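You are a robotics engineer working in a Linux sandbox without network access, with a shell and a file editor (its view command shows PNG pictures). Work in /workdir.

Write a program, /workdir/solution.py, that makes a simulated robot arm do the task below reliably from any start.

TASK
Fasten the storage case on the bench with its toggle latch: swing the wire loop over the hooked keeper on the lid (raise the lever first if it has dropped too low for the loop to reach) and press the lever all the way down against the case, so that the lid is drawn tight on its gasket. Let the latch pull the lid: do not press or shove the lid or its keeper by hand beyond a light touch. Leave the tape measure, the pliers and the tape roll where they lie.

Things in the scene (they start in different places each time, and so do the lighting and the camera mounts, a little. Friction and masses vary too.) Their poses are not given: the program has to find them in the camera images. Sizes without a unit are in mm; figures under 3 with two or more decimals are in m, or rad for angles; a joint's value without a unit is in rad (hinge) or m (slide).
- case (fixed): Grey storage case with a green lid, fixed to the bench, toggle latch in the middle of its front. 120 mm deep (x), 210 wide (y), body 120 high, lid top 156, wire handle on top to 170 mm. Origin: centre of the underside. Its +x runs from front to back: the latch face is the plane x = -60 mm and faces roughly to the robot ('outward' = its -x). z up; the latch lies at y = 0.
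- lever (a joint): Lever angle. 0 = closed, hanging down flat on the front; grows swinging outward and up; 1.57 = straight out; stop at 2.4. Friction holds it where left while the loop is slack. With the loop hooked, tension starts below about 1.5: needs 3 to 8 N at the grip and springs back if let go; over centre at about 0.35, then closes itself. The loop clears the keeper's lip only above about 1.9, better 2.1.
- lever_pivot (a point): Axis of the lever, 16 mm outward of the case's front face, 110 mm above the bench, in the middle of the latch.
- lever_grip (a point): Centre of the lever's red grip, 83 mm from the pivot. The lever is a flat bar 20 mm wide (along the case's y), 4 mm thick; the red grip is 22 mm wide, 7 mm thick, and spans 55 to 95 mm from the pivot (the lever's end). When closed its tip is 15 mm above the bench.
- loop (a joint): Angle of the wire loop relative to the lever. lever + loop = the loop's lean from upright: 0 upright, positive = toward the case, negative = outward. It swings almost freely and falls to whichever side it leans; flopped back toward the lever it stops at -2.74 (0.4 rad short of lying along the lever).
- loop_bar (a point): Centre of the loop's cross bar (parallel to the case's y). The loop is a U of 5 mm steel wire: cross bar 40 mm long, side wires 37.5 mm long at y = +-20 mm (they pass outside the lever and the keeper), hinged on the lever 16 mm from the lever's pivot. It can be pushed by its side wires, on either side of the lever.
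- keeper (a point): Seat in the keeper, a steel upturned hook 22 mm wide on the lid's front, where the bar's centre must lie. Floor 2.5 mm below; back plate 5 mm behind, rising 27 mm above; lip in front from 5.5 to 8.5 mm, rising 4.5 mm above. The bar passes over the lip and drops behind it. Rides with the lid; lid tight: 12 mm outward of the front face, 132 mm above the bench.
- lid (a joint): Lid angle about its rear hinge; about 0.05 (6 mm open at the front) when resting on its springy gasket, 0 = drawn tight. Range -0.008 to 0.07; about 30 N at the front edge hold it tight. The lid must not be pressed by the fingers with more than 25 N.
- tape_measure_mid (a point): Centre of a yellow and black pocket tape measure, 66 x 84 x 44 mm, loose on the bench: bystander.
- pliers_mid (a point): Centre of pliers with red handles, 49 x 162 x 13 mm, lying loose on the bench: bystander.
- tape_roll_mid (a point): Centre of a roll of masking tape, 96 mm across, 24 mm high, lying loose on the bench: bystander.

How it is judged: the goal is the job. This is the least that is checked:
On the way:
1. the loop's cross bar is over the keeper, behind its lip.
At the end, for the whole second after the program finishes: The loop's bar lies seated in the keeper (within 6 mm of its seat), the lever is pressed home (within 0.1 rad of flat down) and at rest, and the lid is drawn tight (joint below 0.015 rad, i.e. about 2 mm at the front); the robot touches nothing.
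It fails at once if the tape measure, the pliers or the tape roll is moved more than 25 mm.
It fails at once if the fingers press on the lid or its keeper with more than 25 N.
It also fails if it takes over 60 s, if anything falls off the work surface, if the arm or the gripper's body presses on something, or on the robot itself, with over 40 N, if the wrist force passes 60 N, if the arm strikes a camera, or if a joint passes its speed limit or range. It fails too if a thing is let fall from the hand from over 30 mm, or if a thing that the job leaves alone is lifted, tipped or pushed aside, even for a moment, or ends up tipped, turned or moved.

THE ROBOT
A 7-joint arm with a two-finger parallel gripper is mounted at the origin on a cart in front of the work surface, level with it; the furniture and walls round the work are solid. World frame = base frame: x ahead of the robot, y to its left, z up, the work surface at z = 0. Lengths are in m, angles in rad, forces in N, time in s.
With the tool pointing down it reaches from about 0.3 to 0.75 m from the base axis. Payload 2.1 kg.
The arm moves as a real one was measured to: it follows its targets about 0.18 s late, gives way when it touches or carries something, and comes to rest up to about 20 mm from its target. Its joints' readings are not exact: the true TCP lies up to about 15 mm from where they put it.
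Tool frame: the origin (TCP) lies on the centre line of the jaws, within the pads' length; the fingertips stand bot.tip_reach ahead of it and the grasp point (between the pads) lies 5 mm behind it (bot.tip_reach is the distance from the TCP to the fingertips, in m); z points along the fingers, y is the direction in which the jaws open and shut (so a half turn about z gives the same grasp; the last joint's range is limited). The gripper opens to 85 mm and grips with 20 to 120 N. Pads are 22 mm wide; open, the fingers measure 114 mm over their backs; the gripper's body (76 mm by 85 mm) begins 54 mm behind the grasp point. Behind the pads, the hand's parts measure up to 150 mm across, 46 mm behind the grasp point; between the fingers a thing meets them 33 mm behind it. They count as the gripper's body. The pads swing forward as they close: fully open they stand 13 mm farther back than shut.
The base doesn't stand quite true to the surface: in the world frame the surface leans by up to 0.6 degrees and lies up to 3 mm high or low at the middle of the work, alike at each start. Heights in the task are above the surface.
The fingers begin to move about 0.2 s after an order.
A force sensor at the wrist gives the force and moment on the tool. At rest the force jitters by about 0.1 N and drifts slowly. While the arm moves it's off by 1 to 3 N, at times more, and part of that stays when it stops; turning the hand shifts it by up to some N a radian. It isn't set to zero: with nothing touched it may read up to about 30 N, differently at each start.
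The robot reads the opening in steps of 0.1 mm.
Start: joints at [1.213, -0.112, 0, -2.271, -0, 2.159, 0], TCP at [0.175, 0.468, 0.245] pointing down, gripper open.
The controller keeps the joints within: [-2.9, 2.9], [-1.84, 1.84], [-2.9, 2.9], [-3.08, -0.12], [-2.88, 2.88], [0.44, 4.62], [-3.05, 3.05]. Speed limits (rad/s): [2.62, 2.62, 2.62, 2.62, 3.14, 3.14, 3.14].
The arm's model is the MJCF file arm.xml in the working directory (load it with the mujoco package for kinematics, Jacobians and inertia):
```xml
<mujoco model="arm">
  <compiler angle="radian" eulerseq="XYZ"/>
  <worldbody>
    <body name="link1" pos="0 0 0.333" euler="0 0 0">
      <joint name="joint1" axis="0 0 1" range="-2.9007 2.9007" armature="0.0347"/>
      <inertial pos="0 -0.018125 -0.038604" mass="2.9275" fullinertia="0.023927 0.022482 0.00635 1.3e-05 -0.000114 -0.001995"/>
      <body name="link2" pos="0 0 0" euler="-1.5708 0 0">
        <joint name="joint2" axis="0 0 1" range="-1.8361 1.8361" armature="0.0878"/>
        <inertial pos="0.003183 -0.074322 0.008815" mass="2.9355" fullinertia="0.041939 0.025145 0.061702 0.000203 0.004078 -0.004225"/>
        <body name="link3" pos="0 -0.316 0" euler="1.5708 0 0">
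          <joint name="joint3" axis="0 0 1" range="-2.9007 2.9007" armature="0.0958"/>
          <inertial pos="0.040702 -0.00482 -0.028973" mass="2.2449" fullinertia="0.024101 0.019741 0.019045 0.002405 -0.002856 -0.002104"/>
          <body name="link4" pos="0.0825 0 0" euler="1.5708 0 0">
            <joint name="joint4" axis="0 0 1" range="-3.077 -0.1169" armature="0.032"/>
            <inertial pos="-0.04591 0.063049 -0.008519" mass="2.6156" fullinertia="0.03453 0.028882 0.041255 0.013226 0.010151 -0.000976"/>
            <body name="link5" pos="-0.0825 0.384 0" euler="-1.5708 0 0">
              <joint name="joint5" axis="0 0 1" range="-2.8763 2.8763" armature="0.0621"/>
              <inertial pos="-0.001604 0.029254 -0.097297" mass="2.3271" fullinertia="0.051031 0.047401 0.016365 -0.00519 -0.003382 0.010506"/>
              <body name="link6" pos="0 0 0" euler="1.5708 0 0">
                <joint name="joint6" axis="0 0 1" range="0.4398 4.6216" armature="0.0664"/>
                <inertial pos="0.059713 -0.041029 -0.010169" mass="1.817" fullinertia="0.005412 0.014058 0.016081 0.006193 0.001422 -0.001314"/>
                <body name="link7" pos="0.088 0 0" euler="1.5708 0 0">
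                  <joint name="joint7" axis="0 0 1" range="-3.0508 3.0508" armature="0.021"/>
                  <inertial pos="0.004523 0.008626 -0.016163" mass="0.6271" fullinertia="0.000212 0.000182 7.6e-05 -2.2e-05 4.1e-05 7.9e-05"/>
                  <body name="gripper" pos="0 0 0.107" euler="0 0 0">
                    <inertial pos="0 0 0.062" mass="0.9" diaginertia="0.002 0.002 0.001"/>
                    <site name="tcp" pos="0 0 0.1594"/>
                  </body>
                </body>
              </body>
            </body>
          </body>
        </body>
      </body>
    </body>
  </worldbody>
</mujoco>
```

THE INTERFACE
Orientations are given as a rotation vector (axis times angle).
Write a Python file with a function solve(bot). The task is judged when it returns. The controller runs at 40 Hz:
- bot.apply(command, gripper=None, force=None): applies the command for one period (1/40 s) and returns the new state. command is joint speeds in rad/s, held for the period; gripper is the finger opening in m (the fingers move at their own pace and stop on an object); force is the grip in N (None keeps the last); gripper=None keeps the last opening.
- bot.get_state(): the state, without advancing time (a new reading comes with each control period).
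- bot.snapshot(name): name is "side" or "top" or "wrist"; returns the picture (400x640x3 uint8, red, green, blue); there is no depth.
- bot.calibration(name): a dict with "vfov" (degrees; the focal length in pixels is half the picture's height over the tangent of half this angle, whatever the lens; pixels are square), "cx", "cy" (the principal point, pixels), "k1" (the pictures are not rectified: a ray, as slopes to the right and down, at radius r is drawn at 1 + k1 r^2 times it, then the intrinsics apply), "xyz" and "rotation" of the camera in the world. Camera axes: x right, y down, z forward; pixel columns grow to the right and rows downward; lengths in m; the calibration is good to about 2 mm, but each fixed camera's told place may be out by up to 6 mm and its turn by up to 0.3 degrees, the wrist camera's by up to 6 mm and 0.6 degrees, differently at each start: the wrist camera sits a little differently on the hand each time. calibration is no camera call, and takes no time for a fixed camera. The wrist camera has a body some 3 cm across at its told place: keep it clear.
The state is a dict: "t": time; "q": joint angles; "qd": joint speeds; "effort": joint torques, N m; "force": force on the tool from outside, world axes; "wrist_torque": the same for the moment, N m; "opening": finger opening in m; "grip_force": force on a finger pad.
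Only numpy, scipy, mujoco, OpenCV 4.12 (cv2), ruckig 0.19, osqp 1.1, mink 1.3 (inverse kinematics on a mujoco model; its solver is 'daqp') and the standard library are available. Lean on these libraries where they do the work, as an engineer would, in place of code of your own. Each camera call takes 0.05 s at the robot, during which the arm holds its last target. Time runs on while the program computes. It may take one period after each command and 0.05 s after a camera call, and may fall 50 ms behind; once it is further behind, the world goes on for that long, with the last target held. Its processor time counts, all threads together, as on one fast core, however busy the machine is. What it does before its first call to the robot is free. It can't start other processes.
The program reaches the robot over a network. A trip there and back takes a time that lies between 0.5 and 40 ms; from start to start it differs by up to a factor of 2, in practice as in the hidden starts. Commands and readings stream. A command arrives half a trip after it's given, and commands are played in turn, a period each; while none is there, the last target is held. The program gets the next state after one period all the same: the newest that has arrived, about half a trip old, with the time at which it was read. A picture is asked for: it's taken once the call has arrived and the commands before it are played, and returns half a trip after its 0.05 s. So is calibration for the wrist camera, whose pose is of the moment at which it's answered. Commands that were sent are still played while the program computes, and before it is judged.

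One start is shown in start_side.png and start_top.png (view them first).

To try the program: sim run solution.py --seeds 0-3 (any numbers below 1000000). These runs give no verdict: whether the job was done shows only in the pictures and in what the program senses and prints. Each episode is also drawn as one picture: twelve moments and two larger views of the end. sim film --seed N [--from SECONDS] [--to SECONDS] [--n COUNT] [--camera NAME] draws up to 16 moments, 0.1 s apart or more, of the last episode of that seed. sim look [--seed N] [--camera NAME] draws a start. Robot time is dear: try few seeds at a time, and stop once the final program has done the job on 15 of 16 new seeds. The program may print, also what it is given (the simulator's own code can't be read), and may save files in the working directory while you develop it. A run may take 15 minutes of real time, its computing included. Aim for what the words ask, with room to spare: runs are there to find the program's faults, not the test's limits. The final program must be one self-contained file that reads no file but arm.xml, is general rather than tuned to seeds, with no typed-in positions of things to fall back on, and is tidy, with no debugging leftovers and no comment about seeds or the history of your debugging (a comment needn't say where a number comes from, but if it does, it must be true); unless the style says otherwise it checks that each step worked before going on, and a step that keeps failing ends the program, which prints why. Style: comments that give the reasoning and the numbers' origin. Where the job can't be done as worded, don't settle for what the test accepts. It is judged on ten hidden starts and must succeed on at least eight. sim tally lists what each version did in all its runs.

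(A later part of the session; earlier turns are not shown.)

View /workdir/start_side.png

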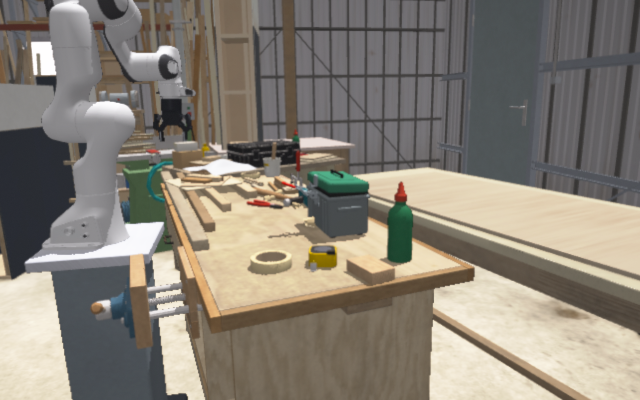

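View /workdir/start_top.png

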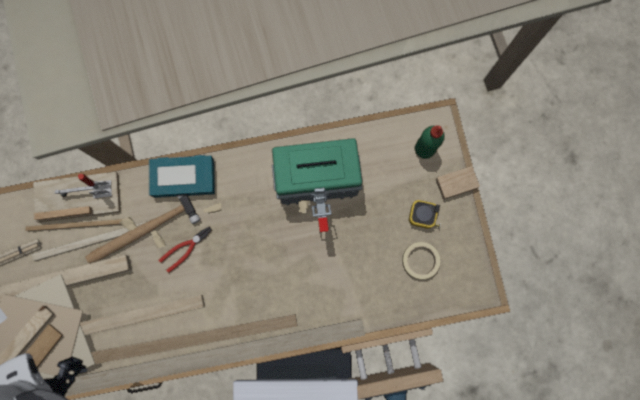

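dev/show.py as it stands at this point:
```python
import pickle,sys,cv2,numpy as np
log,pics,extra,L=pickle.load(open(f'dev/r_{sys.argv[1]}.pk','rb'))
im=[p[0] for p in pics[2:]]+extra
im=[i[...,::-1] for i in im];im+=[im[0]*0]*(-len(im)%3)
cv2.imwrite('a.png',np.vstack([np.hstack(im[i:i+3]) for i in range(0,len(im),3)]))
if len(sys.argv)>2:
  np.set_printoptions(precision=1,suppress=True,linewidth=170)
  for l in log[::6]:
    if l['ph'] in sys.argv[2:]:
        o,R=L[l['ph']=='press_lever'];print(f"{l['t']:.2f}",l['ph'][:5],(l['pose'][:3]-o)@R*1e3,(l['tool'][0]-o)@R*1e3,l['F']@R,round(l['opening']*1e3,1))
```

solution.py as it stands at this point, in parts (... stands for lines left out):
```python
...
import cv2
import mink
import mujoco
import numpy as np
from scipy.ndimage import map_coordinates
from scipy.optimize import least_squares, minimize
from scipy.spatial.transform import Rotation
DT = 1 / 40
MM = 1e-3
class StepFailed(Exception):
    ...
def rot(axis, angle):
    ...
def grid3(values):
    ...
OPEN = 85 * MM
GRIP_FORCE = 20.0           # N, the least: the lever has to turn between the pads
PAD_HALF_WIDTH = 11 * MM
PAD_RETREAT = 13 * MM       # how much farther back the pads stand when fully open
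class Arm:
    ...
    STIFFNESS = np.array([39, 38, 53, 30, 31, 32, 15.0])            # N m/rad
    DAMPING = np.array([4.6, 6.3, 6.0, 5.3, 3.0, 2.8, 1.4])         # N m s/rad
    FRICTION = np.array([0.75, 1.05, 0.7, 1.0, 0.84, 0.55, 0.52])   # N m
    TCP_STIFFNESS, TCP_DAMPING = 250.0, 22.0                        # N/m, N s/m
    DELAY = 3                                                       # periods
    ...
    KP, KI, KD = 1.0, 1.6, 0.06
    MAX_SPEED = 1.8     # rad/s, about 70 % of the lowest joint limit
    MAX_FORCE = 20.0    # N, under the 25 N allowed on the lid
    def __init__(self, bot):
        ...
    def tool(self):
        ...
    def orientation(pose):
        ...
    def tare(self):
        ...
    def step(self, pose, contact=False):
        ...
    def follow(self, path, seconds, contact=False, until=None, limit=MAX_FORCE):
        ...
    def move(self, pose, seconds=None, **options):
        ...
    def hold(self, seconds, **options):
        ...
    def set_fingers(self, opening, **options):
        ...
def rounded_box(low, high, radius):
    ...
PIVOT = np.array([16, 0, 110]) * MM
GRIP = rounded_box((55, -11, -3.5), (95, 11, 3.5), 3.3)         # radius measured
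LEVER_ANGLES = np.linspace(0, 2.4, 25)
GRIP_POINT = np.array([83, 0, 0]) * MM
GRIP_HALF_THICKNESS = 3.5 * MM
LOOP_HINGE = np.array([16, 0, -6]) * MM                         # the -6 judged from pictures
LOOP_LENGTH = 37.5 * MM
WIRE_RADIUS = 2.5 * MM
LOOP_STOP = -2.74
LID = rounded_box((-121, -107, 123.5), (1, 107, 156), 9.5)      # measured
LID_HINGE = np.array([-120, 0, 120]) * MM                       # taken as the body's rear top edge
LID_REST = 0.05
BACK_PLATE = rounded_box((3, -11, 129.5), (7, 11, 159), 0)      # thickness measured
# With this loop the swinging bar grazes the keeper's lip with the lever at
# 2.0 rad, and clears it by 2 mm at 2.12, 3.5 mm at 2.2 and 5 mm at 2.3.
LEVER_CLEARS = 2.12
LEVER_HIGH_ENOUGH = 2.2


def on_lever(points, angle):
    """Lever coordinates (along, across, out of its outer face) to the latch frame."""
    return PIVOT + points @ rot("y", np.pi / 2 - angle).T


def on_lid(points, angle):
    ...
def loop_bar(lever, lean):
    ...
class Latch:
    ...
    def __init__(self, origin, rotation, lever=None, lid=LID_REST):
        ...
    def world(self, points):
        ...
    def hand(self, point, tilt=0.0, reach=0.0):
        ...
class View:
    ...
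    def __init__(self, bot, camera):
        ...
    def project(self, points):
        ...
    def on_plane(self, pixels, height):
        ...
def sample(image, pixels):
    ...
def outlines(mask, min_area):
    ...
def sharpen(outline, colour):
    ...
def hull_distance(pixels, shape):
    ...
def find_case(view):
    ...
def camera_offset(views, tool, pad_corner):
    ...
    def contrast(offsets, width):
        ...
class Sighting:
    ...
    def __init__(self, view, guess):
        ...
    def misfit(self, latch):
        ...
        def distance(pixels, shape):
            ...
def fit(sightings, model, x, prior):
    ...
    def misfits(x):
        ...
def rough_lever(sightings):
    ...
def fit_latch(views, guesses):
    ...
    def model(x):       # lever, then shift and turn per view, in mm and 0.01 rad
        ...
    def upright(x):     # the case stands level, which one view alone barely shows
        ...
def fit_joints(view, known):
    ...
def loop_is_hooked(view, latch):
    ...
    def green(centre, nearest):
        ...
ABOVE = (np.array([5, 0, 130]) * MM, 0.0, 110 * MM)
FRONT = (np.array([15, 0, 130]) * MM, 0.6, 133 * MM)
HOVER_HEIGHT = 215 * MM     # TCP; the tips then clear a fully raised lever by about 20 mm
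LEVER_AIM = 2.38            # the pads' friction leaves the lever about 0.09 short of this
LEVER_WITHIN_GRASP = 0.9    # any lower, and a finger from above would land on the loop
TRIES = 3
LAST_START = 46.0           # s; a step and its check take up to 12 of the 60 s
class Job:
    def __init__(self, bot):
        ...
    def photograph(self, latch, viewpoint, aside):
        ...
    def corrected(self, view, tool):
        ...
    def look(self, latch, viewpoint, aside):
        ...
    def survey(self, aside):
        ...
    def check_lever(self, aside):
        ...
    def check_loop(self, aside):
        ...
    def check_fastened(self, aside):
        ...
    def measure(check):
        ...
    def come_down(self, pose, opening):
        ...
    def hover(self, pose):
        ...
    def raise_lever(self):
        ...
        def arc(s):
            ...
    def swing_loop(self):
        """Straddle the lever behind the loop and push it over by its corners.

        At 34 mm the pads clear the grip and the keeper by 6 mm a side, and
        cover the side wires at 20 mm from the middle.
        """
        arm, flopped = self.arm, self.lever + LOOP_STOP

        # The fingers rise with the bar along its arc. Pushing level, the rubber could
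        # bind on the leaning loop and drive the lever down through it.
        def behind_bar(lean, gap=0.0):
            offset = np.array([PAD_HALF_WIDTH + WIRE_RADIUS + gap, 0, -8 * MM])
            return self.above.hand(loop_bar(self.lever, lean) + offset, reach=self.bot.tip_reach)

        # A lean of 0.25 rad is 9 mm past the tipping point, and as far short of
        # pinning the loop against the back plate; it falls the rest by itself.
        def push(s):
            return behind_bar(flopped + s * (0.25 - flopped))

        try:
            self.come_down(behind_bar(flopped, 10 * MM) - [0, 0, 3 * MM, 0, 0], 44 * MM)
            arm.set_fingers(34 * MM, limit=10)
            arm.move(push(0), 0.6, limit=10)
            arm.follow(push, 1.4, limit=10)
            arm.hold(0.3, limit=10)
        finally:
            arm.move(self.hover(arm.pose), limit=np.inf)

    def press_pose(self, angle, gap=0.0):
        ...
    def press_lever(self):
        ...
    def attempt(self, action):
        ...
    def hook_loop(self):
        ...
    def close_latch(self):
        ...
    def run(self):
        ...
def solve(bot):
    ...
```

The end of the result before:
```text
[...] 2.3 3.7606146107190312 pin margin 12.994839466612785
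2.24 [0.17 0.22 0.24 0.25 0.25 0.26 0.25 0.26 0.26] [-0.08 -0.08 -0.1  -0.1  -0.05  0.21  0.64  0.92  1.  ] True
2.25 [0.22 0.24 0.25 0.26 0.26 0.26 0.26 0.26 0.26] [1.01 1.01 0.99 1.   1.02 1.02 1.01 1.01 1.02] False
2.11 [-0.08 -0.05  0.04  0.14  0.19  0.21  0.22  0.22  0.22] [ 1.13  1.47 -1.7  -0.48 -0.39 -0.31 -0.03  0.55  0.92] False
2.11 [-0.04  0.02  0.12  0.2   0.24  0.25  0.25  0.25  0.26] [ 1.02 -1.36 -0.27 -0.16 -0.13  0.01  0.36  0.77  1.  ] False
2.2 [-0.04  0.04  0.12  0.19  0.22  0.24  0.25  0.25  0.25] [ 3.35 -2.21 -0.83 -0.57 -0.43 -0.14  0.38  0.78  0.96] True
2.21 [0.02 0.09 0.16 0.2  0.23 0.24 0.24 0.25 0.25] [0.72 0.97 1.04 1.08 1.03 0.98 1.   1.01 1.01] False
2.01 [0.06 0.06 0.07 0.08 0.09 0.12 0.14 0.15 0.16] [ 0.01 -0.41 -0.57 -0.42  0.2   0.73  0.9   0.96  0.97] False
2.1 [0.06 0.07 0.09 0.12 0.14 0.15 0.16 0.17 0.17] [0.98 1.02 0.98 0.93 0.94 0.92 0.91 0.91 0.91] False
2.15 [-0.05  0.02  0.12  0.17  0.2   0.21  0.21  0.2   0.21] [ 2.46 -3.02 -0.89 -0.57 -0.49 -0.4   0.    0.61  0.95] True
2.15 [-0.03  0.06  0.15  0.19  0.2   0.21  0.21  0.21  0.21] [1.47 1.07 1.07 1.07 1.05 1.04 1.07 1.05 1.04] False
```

```bash
cd /workdir; python - <<'E'
s=open('solution.py').read()
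def rep(a,b):
    global s
    assert s.count(a)==1,a
    s=s.replace(a,b)
rep('''# 2.0 rad, and clears it by 2 mm at 2.12, 3.5 mm at 2.2 and 5 mm at 2.3.
LEVER_CLEARS = 2.12
LEVER_HIGH_ENOUGH = 2.2
''','''# 2.07 rad, and clears it by about 1 mm at 2.15, 2 mm at 2.2 and 4 mm at 2.3.
LEVER_CLEARS = 2.15
LEVER_HIGH_ENOUGH = 2.22
''')
rep("A lean of 0.25 rad is 9 mm past the tipping point, and as far short of","A lean of 0.3 rad is 11 mm past the tipping point, and about as far short of")
rep("(0.25 - flopped)","(0.3 - flopped)")
open('solution.py','w').write(s)
E
awk 'length>100' solution.py; sim run dev/rec.py --seeds 301; python dev/show.py 4
```

View /workdir/a.png

```text
seed 301: ran (33.69 s, 0.33 s of it while the program computed)
  peaks (forces smoothed over 0.04 s; joint_speed as a share of its limit): {'wrist_N': 10.06, 'joint_speed': 0.47}
  printed:
       [survey t=5.7 maxF=3.4] [-4.4 -0.2 -1. ] [ 602.7 -143.1  120.2] [ 605.1 -137.6  121.7] 2.102
    lever found at 2.10 rad
       [raise_lever t=12.0 maxF=5.5]  [ 602.7 -143.1  120.2] [ 605.1 -137.6  121.7] 2.102
       [check_lever t=13.3 maxF=2.2]  [ 602.9 -143.4  119.6] [ 605.1 -137.6  121.7] 2.271
    lever raised to 2.27 rad
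       [swing_loop t=19.4 maxF=1.9]  [ 602.9 -143.4  119.6] [ 605.1 -137.6  121.7] 2.271
       [check_loop t=21.1 maxF=1.8]  [ 602.9 -143.4  119.6] [ 604.8 -137.8  121.7] 2.264
    loop is over the keeper
       [press_lever t=30.4 maxF=9.7]  [ 602.9 -143.4  119.6] [ 604.8 -137.8  121.7] 2.264
       [check_fastened t=32.3 maxF=2.5]  [ 602.9 -143.4  119.6] [ 604.8 -137.8  121.7] 0.034
    lever at 0.03 rad, lid at -0.003 rad
    the case is fastened
    saved 4
seed 301 drawn, picture: /workdir/pics/film_28_301.png
1 run
```

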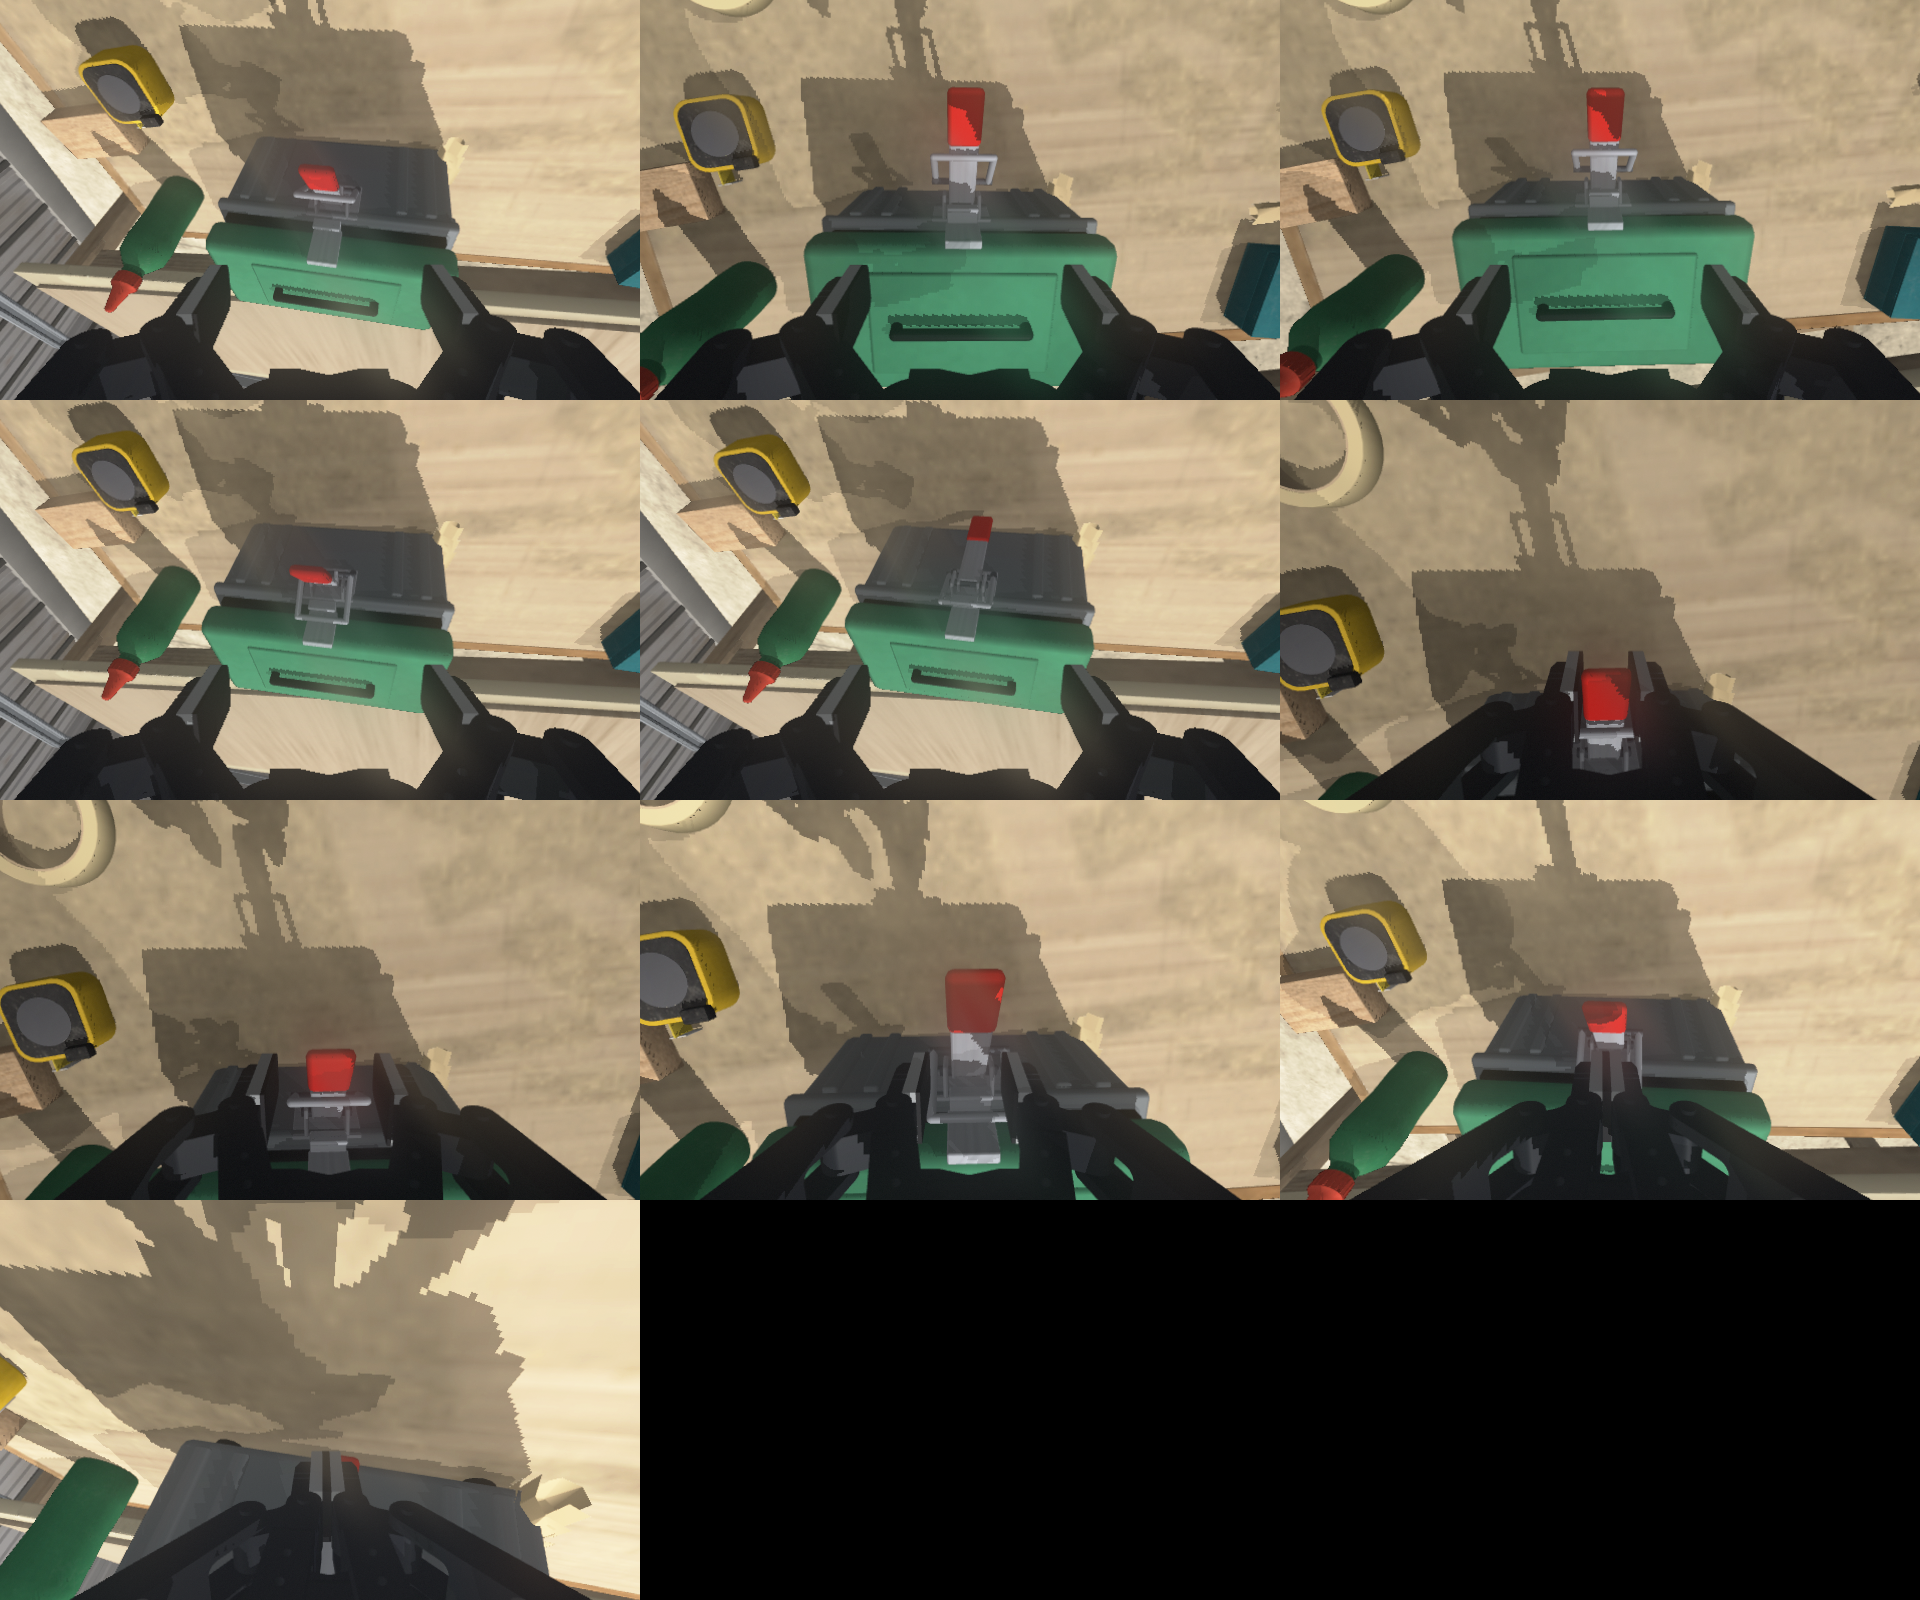

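```bash
cd /workdir; md5sum solution.py; sim run solution.py --seeds 400-403 | grep -v "picture: /"
```

```text
e113e3b3a24b02fb83989749aa6e596a  solution.py
seed 400: ran (33.13 s, 0.2 s of it while the program computed)
  peaks (forces smoothed over 0.04 s; joint_speed as a share of its limit): {'wrist_N': 8.65, 'joint_speed': 0.45}
  printed:
    lever found at 1.70 rad
    lever raised to 2.28 rad
    loop is over the keeper
    lever at 0.03 rad, lid at -0.001 rad
    the case is fastened
seed 401: ran (32.86 s, 0.25 s of it while the program computed)
  peaks (forces smoothed over 0.04 s; joint_speed as a share of its limit): {'wrist_N': 8.74, 'joint_speed': 0.47}
  printed:
    lever found at 2.09 rad
    lever raised to 2.27 rad
    loop is over the keeper
    lever at 0.02 rad, lid at -0.001 rad
    the case is fastened
seed 402: ran (32.47 s, 0.24 s of it while the program computed)
  peaks (forces smoothed over 0.04 s; joint_speed as a share of its limit): {'wrist_N': 8.95, 'joint_speed': 0.45}
  printed:
    lever found at 2.22 rad
    lever raised to 2.27 rad
    loop is over the keeper
    lever at 0.03 rad, lid at -0.002 rad
    the case is fastened
seed 403: ran (33.02 s, 0.28 s of it while the program computed)
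  peaks (forces smoothed over 0.04 s; joint_speed as a share of its limit): {'wrist_N': 7.63, 'joint_speed': 0.45}
  printed:
    lever found at 1.93 rad
    lever raised to 2.28 rad
    loop is over the keeper
    lever at 0.03 rad, lid at -0.001 rad
    the case is fastened
4 run
```

```bash
cd /workdir; sim run solution.py --seeds 404-409 | grep -v "picture: /"
```

```text
seed 404: ran (33.61 s, 0.23 s of it while the program computed)
  peaks (forces smoothed over 0.04 s; joint_speed as a share of its limit): {'wrist_N': 8.99, 'joint_speed': 0.46}
  printed:
    lever found at 1.70 rad
    lever raised to 2.27 rad
    loop is over the keeper
    lever at 0.04 rad, lid at -0.002 rad
    the case is fastened
seed 405: ran (33.46 s, 0.3 s of it while the program computed)
  peaks (forces smoothed over 0.04 s; joint_speed as a share of its limit): {'wrist_N': 8.52, 'joint_speed': 0.49}
  printed:
    lever found at 1.92 rad
    lever raised to 2.27 rad
    loop is over the keeper
    lever at 0.03 rad, lid at -0.002 rad
    the case is fastened
seed 406: ran (34.06 s, 0.3 s of it while the program computed)
  peaks (forces smoothed over 0.04 s; joint_speed as a share of its limit): {'wrist_N': 8.17, 'joint_speed': 0.47}
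  printed:
    lever found at 1.60 rad
    lever raised to 2.28 rad
    loop is over the keeper
    lever at 0.02 rad, lid at -0.001 rad
    the case is fastened
seed 407: ran (34.42 s, 0.24 s of it while the program computed)
  peaks (forces smoothed over 0.04 s; joint_speed as a share of its limit): {'wrist_N': 8.62, 'joint_speed': 0.46}
  printed:
    lever found at 1.29 rad
    lever raised to 2.29 rad
    loop is over the keeper
    lever at 0.03 rad, lid at -0.001 rad
    the case is fastened
seed 408: ran (33.06 s, 0.28 s of it while the program computed)
  peaks (forces smoothed over 0.04 s; joint_speed as a share of its limit): {'wrist_N': 8.51, 'joint_speed': 0.45}
  printed:
    lever found at 1.90 rad
    lever raised to 2.28 rad
    loop is over the keeper
    lever at 0.03 rad, lid at -0.002 rad
    the case is fastened
seed 409: ran (34.18 s, 0.23 s of it while the program computed)
  peaks (forces smoothed over 0.04 s; joint_speed as a share of its limit): {'wrist_N': 8.1, 'joint_speed': 0.46}
  printed:
    lever found at 1.43 rad
    lever raised to 2.28 rad
    loop is over the keeper
    lever at 0.02 rad, lid at -0.000 rad
    the case is fastened
6 run
```

```bash
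cd /workdir; sim run solution.py --seeds 410-415 | grep -v "picture: /"; md5sum solution.py; sim tally; python - <<'E'
import cv2,glob,numpy as np
T=[];U=[]
for s in range(400,416):
    a=cv2.imread(glob.glob(f'pics/film_*_{s}.png')[0])
    t=cv2.resize(a[675+105:675+305,190:430],None,fx=1.9,fy=1.9,interpolation=2);cv2.putText(t,str(s),(5,22),0,.7,(0,255,255),2);T.append(t)
    U.append(np.vstack([a[60:190,90:250],a[510:640,990:1150]]))
cv2.imwrite('a.png',np.vstack([np.hstack(T[i:i+4]) for i in range(0,16,4)]))
cv2.imwrite('b.png',cv2.resize(np.vstack([np.hstack(U[i:i+8]) for i in (0,8)]),None,fx=1.5,fy=1.5,interpolation=2))
E
```

View /workdir/a.png

View /workdir/b.png

```text
seed 410: ran (25.73 s, 0.28 s of it while the program computed)
  peaks (forces smoothed over 0.04 s; joint_speed as a share of its limit): {'wrist_N': 8.83, 'joint_speed': 0.47}
  printed:
    lever found at 2.35 rad
    loop is over the keeper
    lever at 0.04 rad, lid at -0.003 rad
    the case is fastened
seed 411: ran (33.48 s, 0.27 s of it while the program computed)
  peaks (forces smoothed over 0.04 s; joint_speed as a share of its limit): {'wrist_N': 8.15, 'joint_speed': 0.47}
  printed:
    lever found at 1.63 rad
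    lever raised to 2.30 rad
    loop is over the keeper
    lever at 0.05 rad, lid at -0.003 rad
    the case is fastened
seed 412: ran (32.99 s, 0.23 s of it while the program computed)
  peaks (forces smoothed over 0.04 s; joint_speed as a share of its limit): {'wrist_N': 8.7, 'joint_speed': 0.46}
  printed:
    lever found at 1.94 rad
    lever raised to 2.27 rad
    loop is over the keeper
    lever at 0.03 rad, lid at -0.002 rad
    the case is fastened
seed 413: ran (25.72 s, 0.24 s of it while the program computed)
  peaks (forces smoothed over 0.04 s; joint_speed as a share of its limit): {'wrist_N': 8.37, 'joint_speed': 0.46}
  printed:
    lever found at 2.35 rad
    loop is over the keeper
    lever at 0.04 rad, lid at -0.003 rad
    the case is fastened
seed 414: ran (32.59 s, 0.29 s of it while the program computed)
  peaks (forces smoothed over 0.04 s; joint_speed as a share of its limit): {'wrist_N': 9.71, 'joint_speed': 0.46}
  printed:
    lever found at 2.17 rad
    lever raised to 2.28 rad
    loop is over the keeper
    lever at 0.03 rad, lid at -0.002 rad
    the case is fastened
seed 415: ran (33.04 s, 0.23 s of it while the program computed)
  peaks (forces smoothed over 0.04 s; joint_speed as a share of its limit): {'wrist_N': 8.16, 'joint_speed': 0.46}
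  printed:
    lever found at 2.00 rad
    lever raised to 2.28 rad
    loop is over the keeper
    lever at 0.03 rad, lid at -0.002 rad
    the case is fastened
6 run
e113e3b3a24b02fb83989749aa6e596a  solution.py
version 1, dev/e0.py: 1 runs, on seeds 0; peak wrist force 0 N, highest fall 0 mm, largest shift of a thing to be left alone 0 mm
version 2, dev/e1.py: 2 runs, on seeds 0-1; peak wrist force 5 N, highest fall 0 mm, largest shift of a thing to be left alone 0 mm
version 3, dev/e2.py: 3 runs, on seeds 10-12; peak wrist force 2 N, highest fall 0 mm, largest shift of a thing to be left alone 0 mm
version 4, dev/rec.py: 3 runs, on seeds 10-12; peak wrist force 13 N, highest fall 0 mm, largest shift of a thing to be left alone 0 mm
version 5, solution.py: 4 runs, on seeds 100-103; peak wrist force 9 N, highest fall 0 mm, largest shift of a thing to be left alone 0 mm
version 6, dev/srv.py: 3 runs, on seeds 47,60,103; peak wrist force 1 N, highest fall 0 mm, largest shift of a thing to be left alone 0 mm
version 7, dev/rec.py: 2 runs, on seeds 60,301; peak wrist force 10 N, highest fall 0 mm, largest shift of a thing to be left alone 0 mm
version 8, solution.py: 4 runs, on seeds 200-203; peak wrist force 9 N, highest fall 0 mm, largest shift of a thing to be left alone 0 mm
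version 9, solution.py: 4 runs, on seeds 300-303; peak wrist force 9 N, highest fall 0 mm, largest shift of a thing to be left alone 0 mm
version 10, dev/hk.py: 2 runs, on seeds 301,303; peak wrist force 2 N, highest fall 0 mm, largest shift of a thing to be left alone 0 mm
version 11, solution.py as it stands: 16 runs, on seeds 400-415; peak wrist force 10 N, highest fall 0 mm, largest shift of a thing to be left alone 0 mm
```

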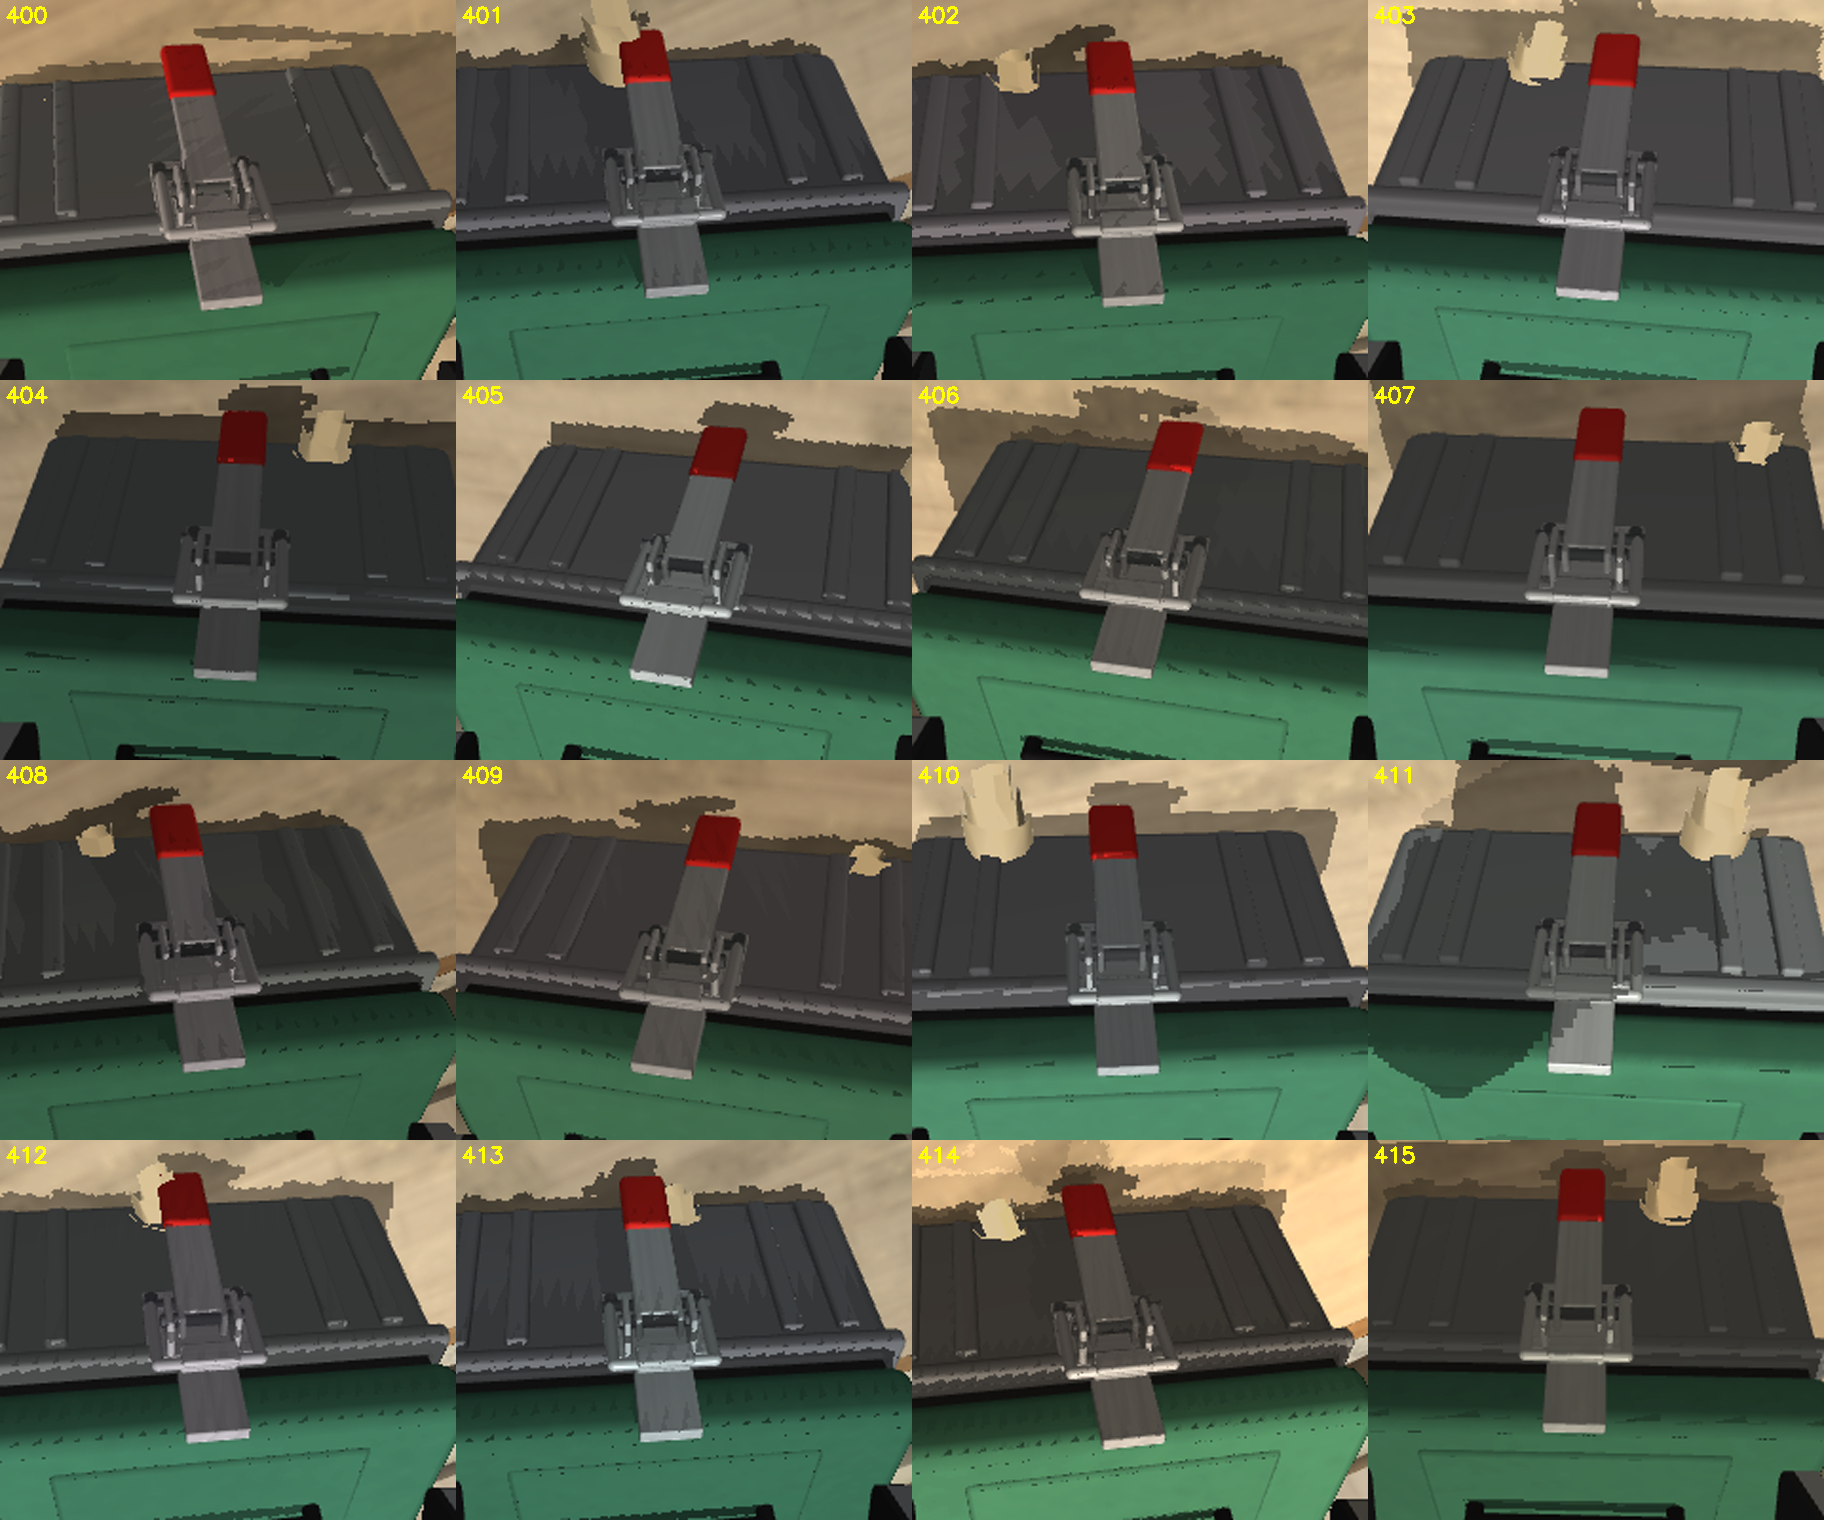

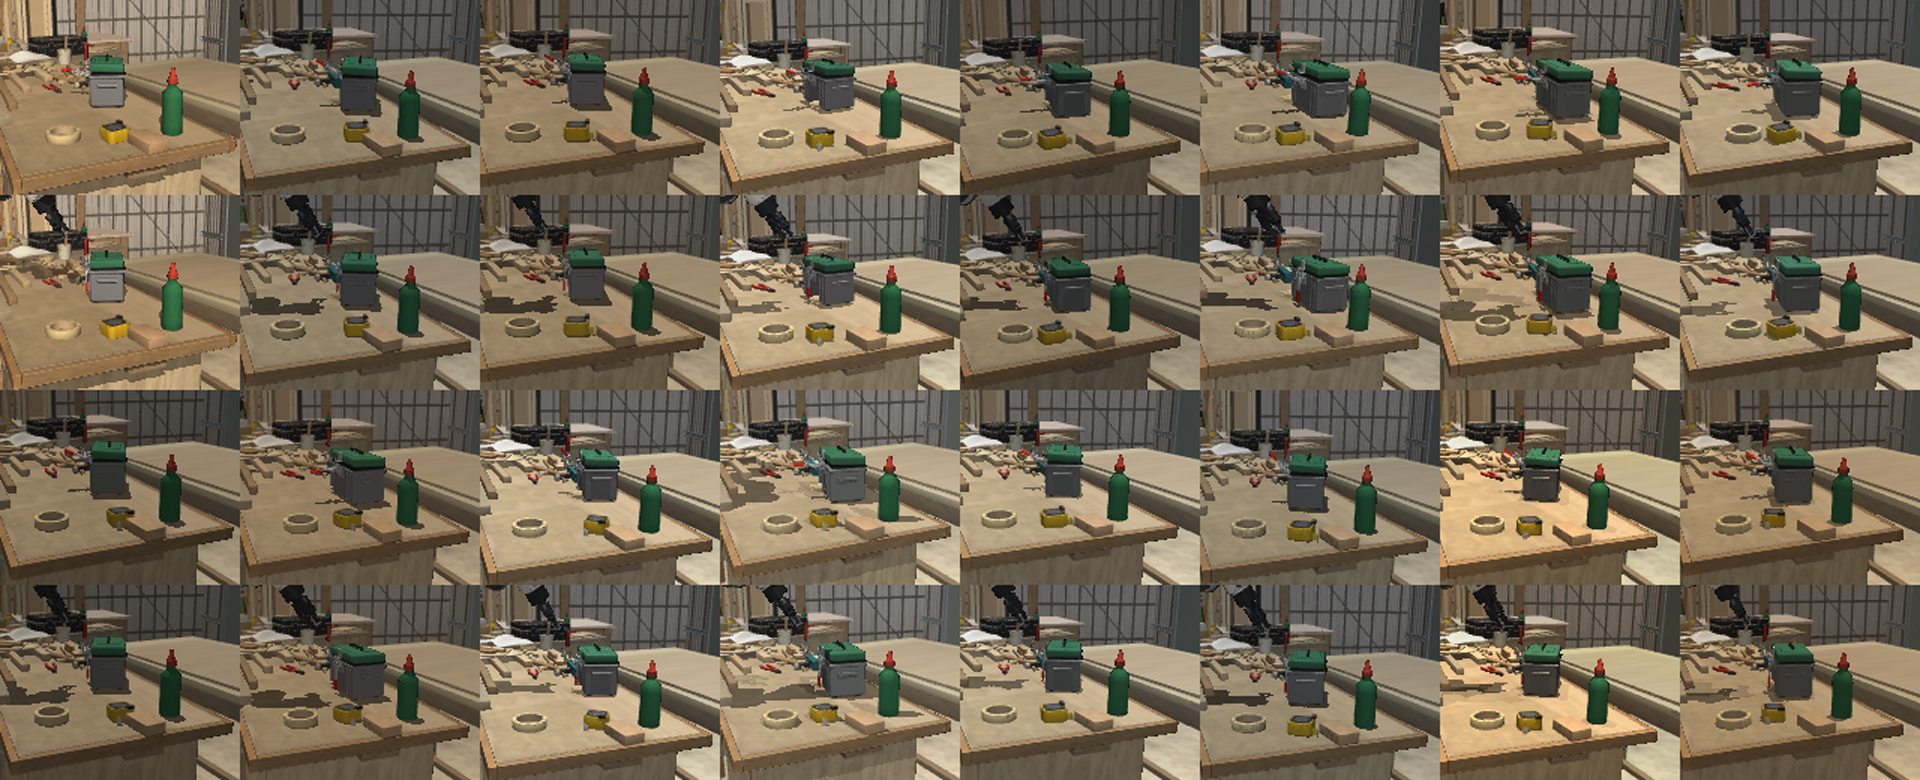

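```bash
cd /workdir; rm -f a.png b.png m.png f0.png f1.png; md5sum solution.py; ls
```

```text
e113e3b3a24b02fb83989749aa6e596a  solution.py
arm.xml
dev
pics
solution.py
start_side.png
start_top.png
```

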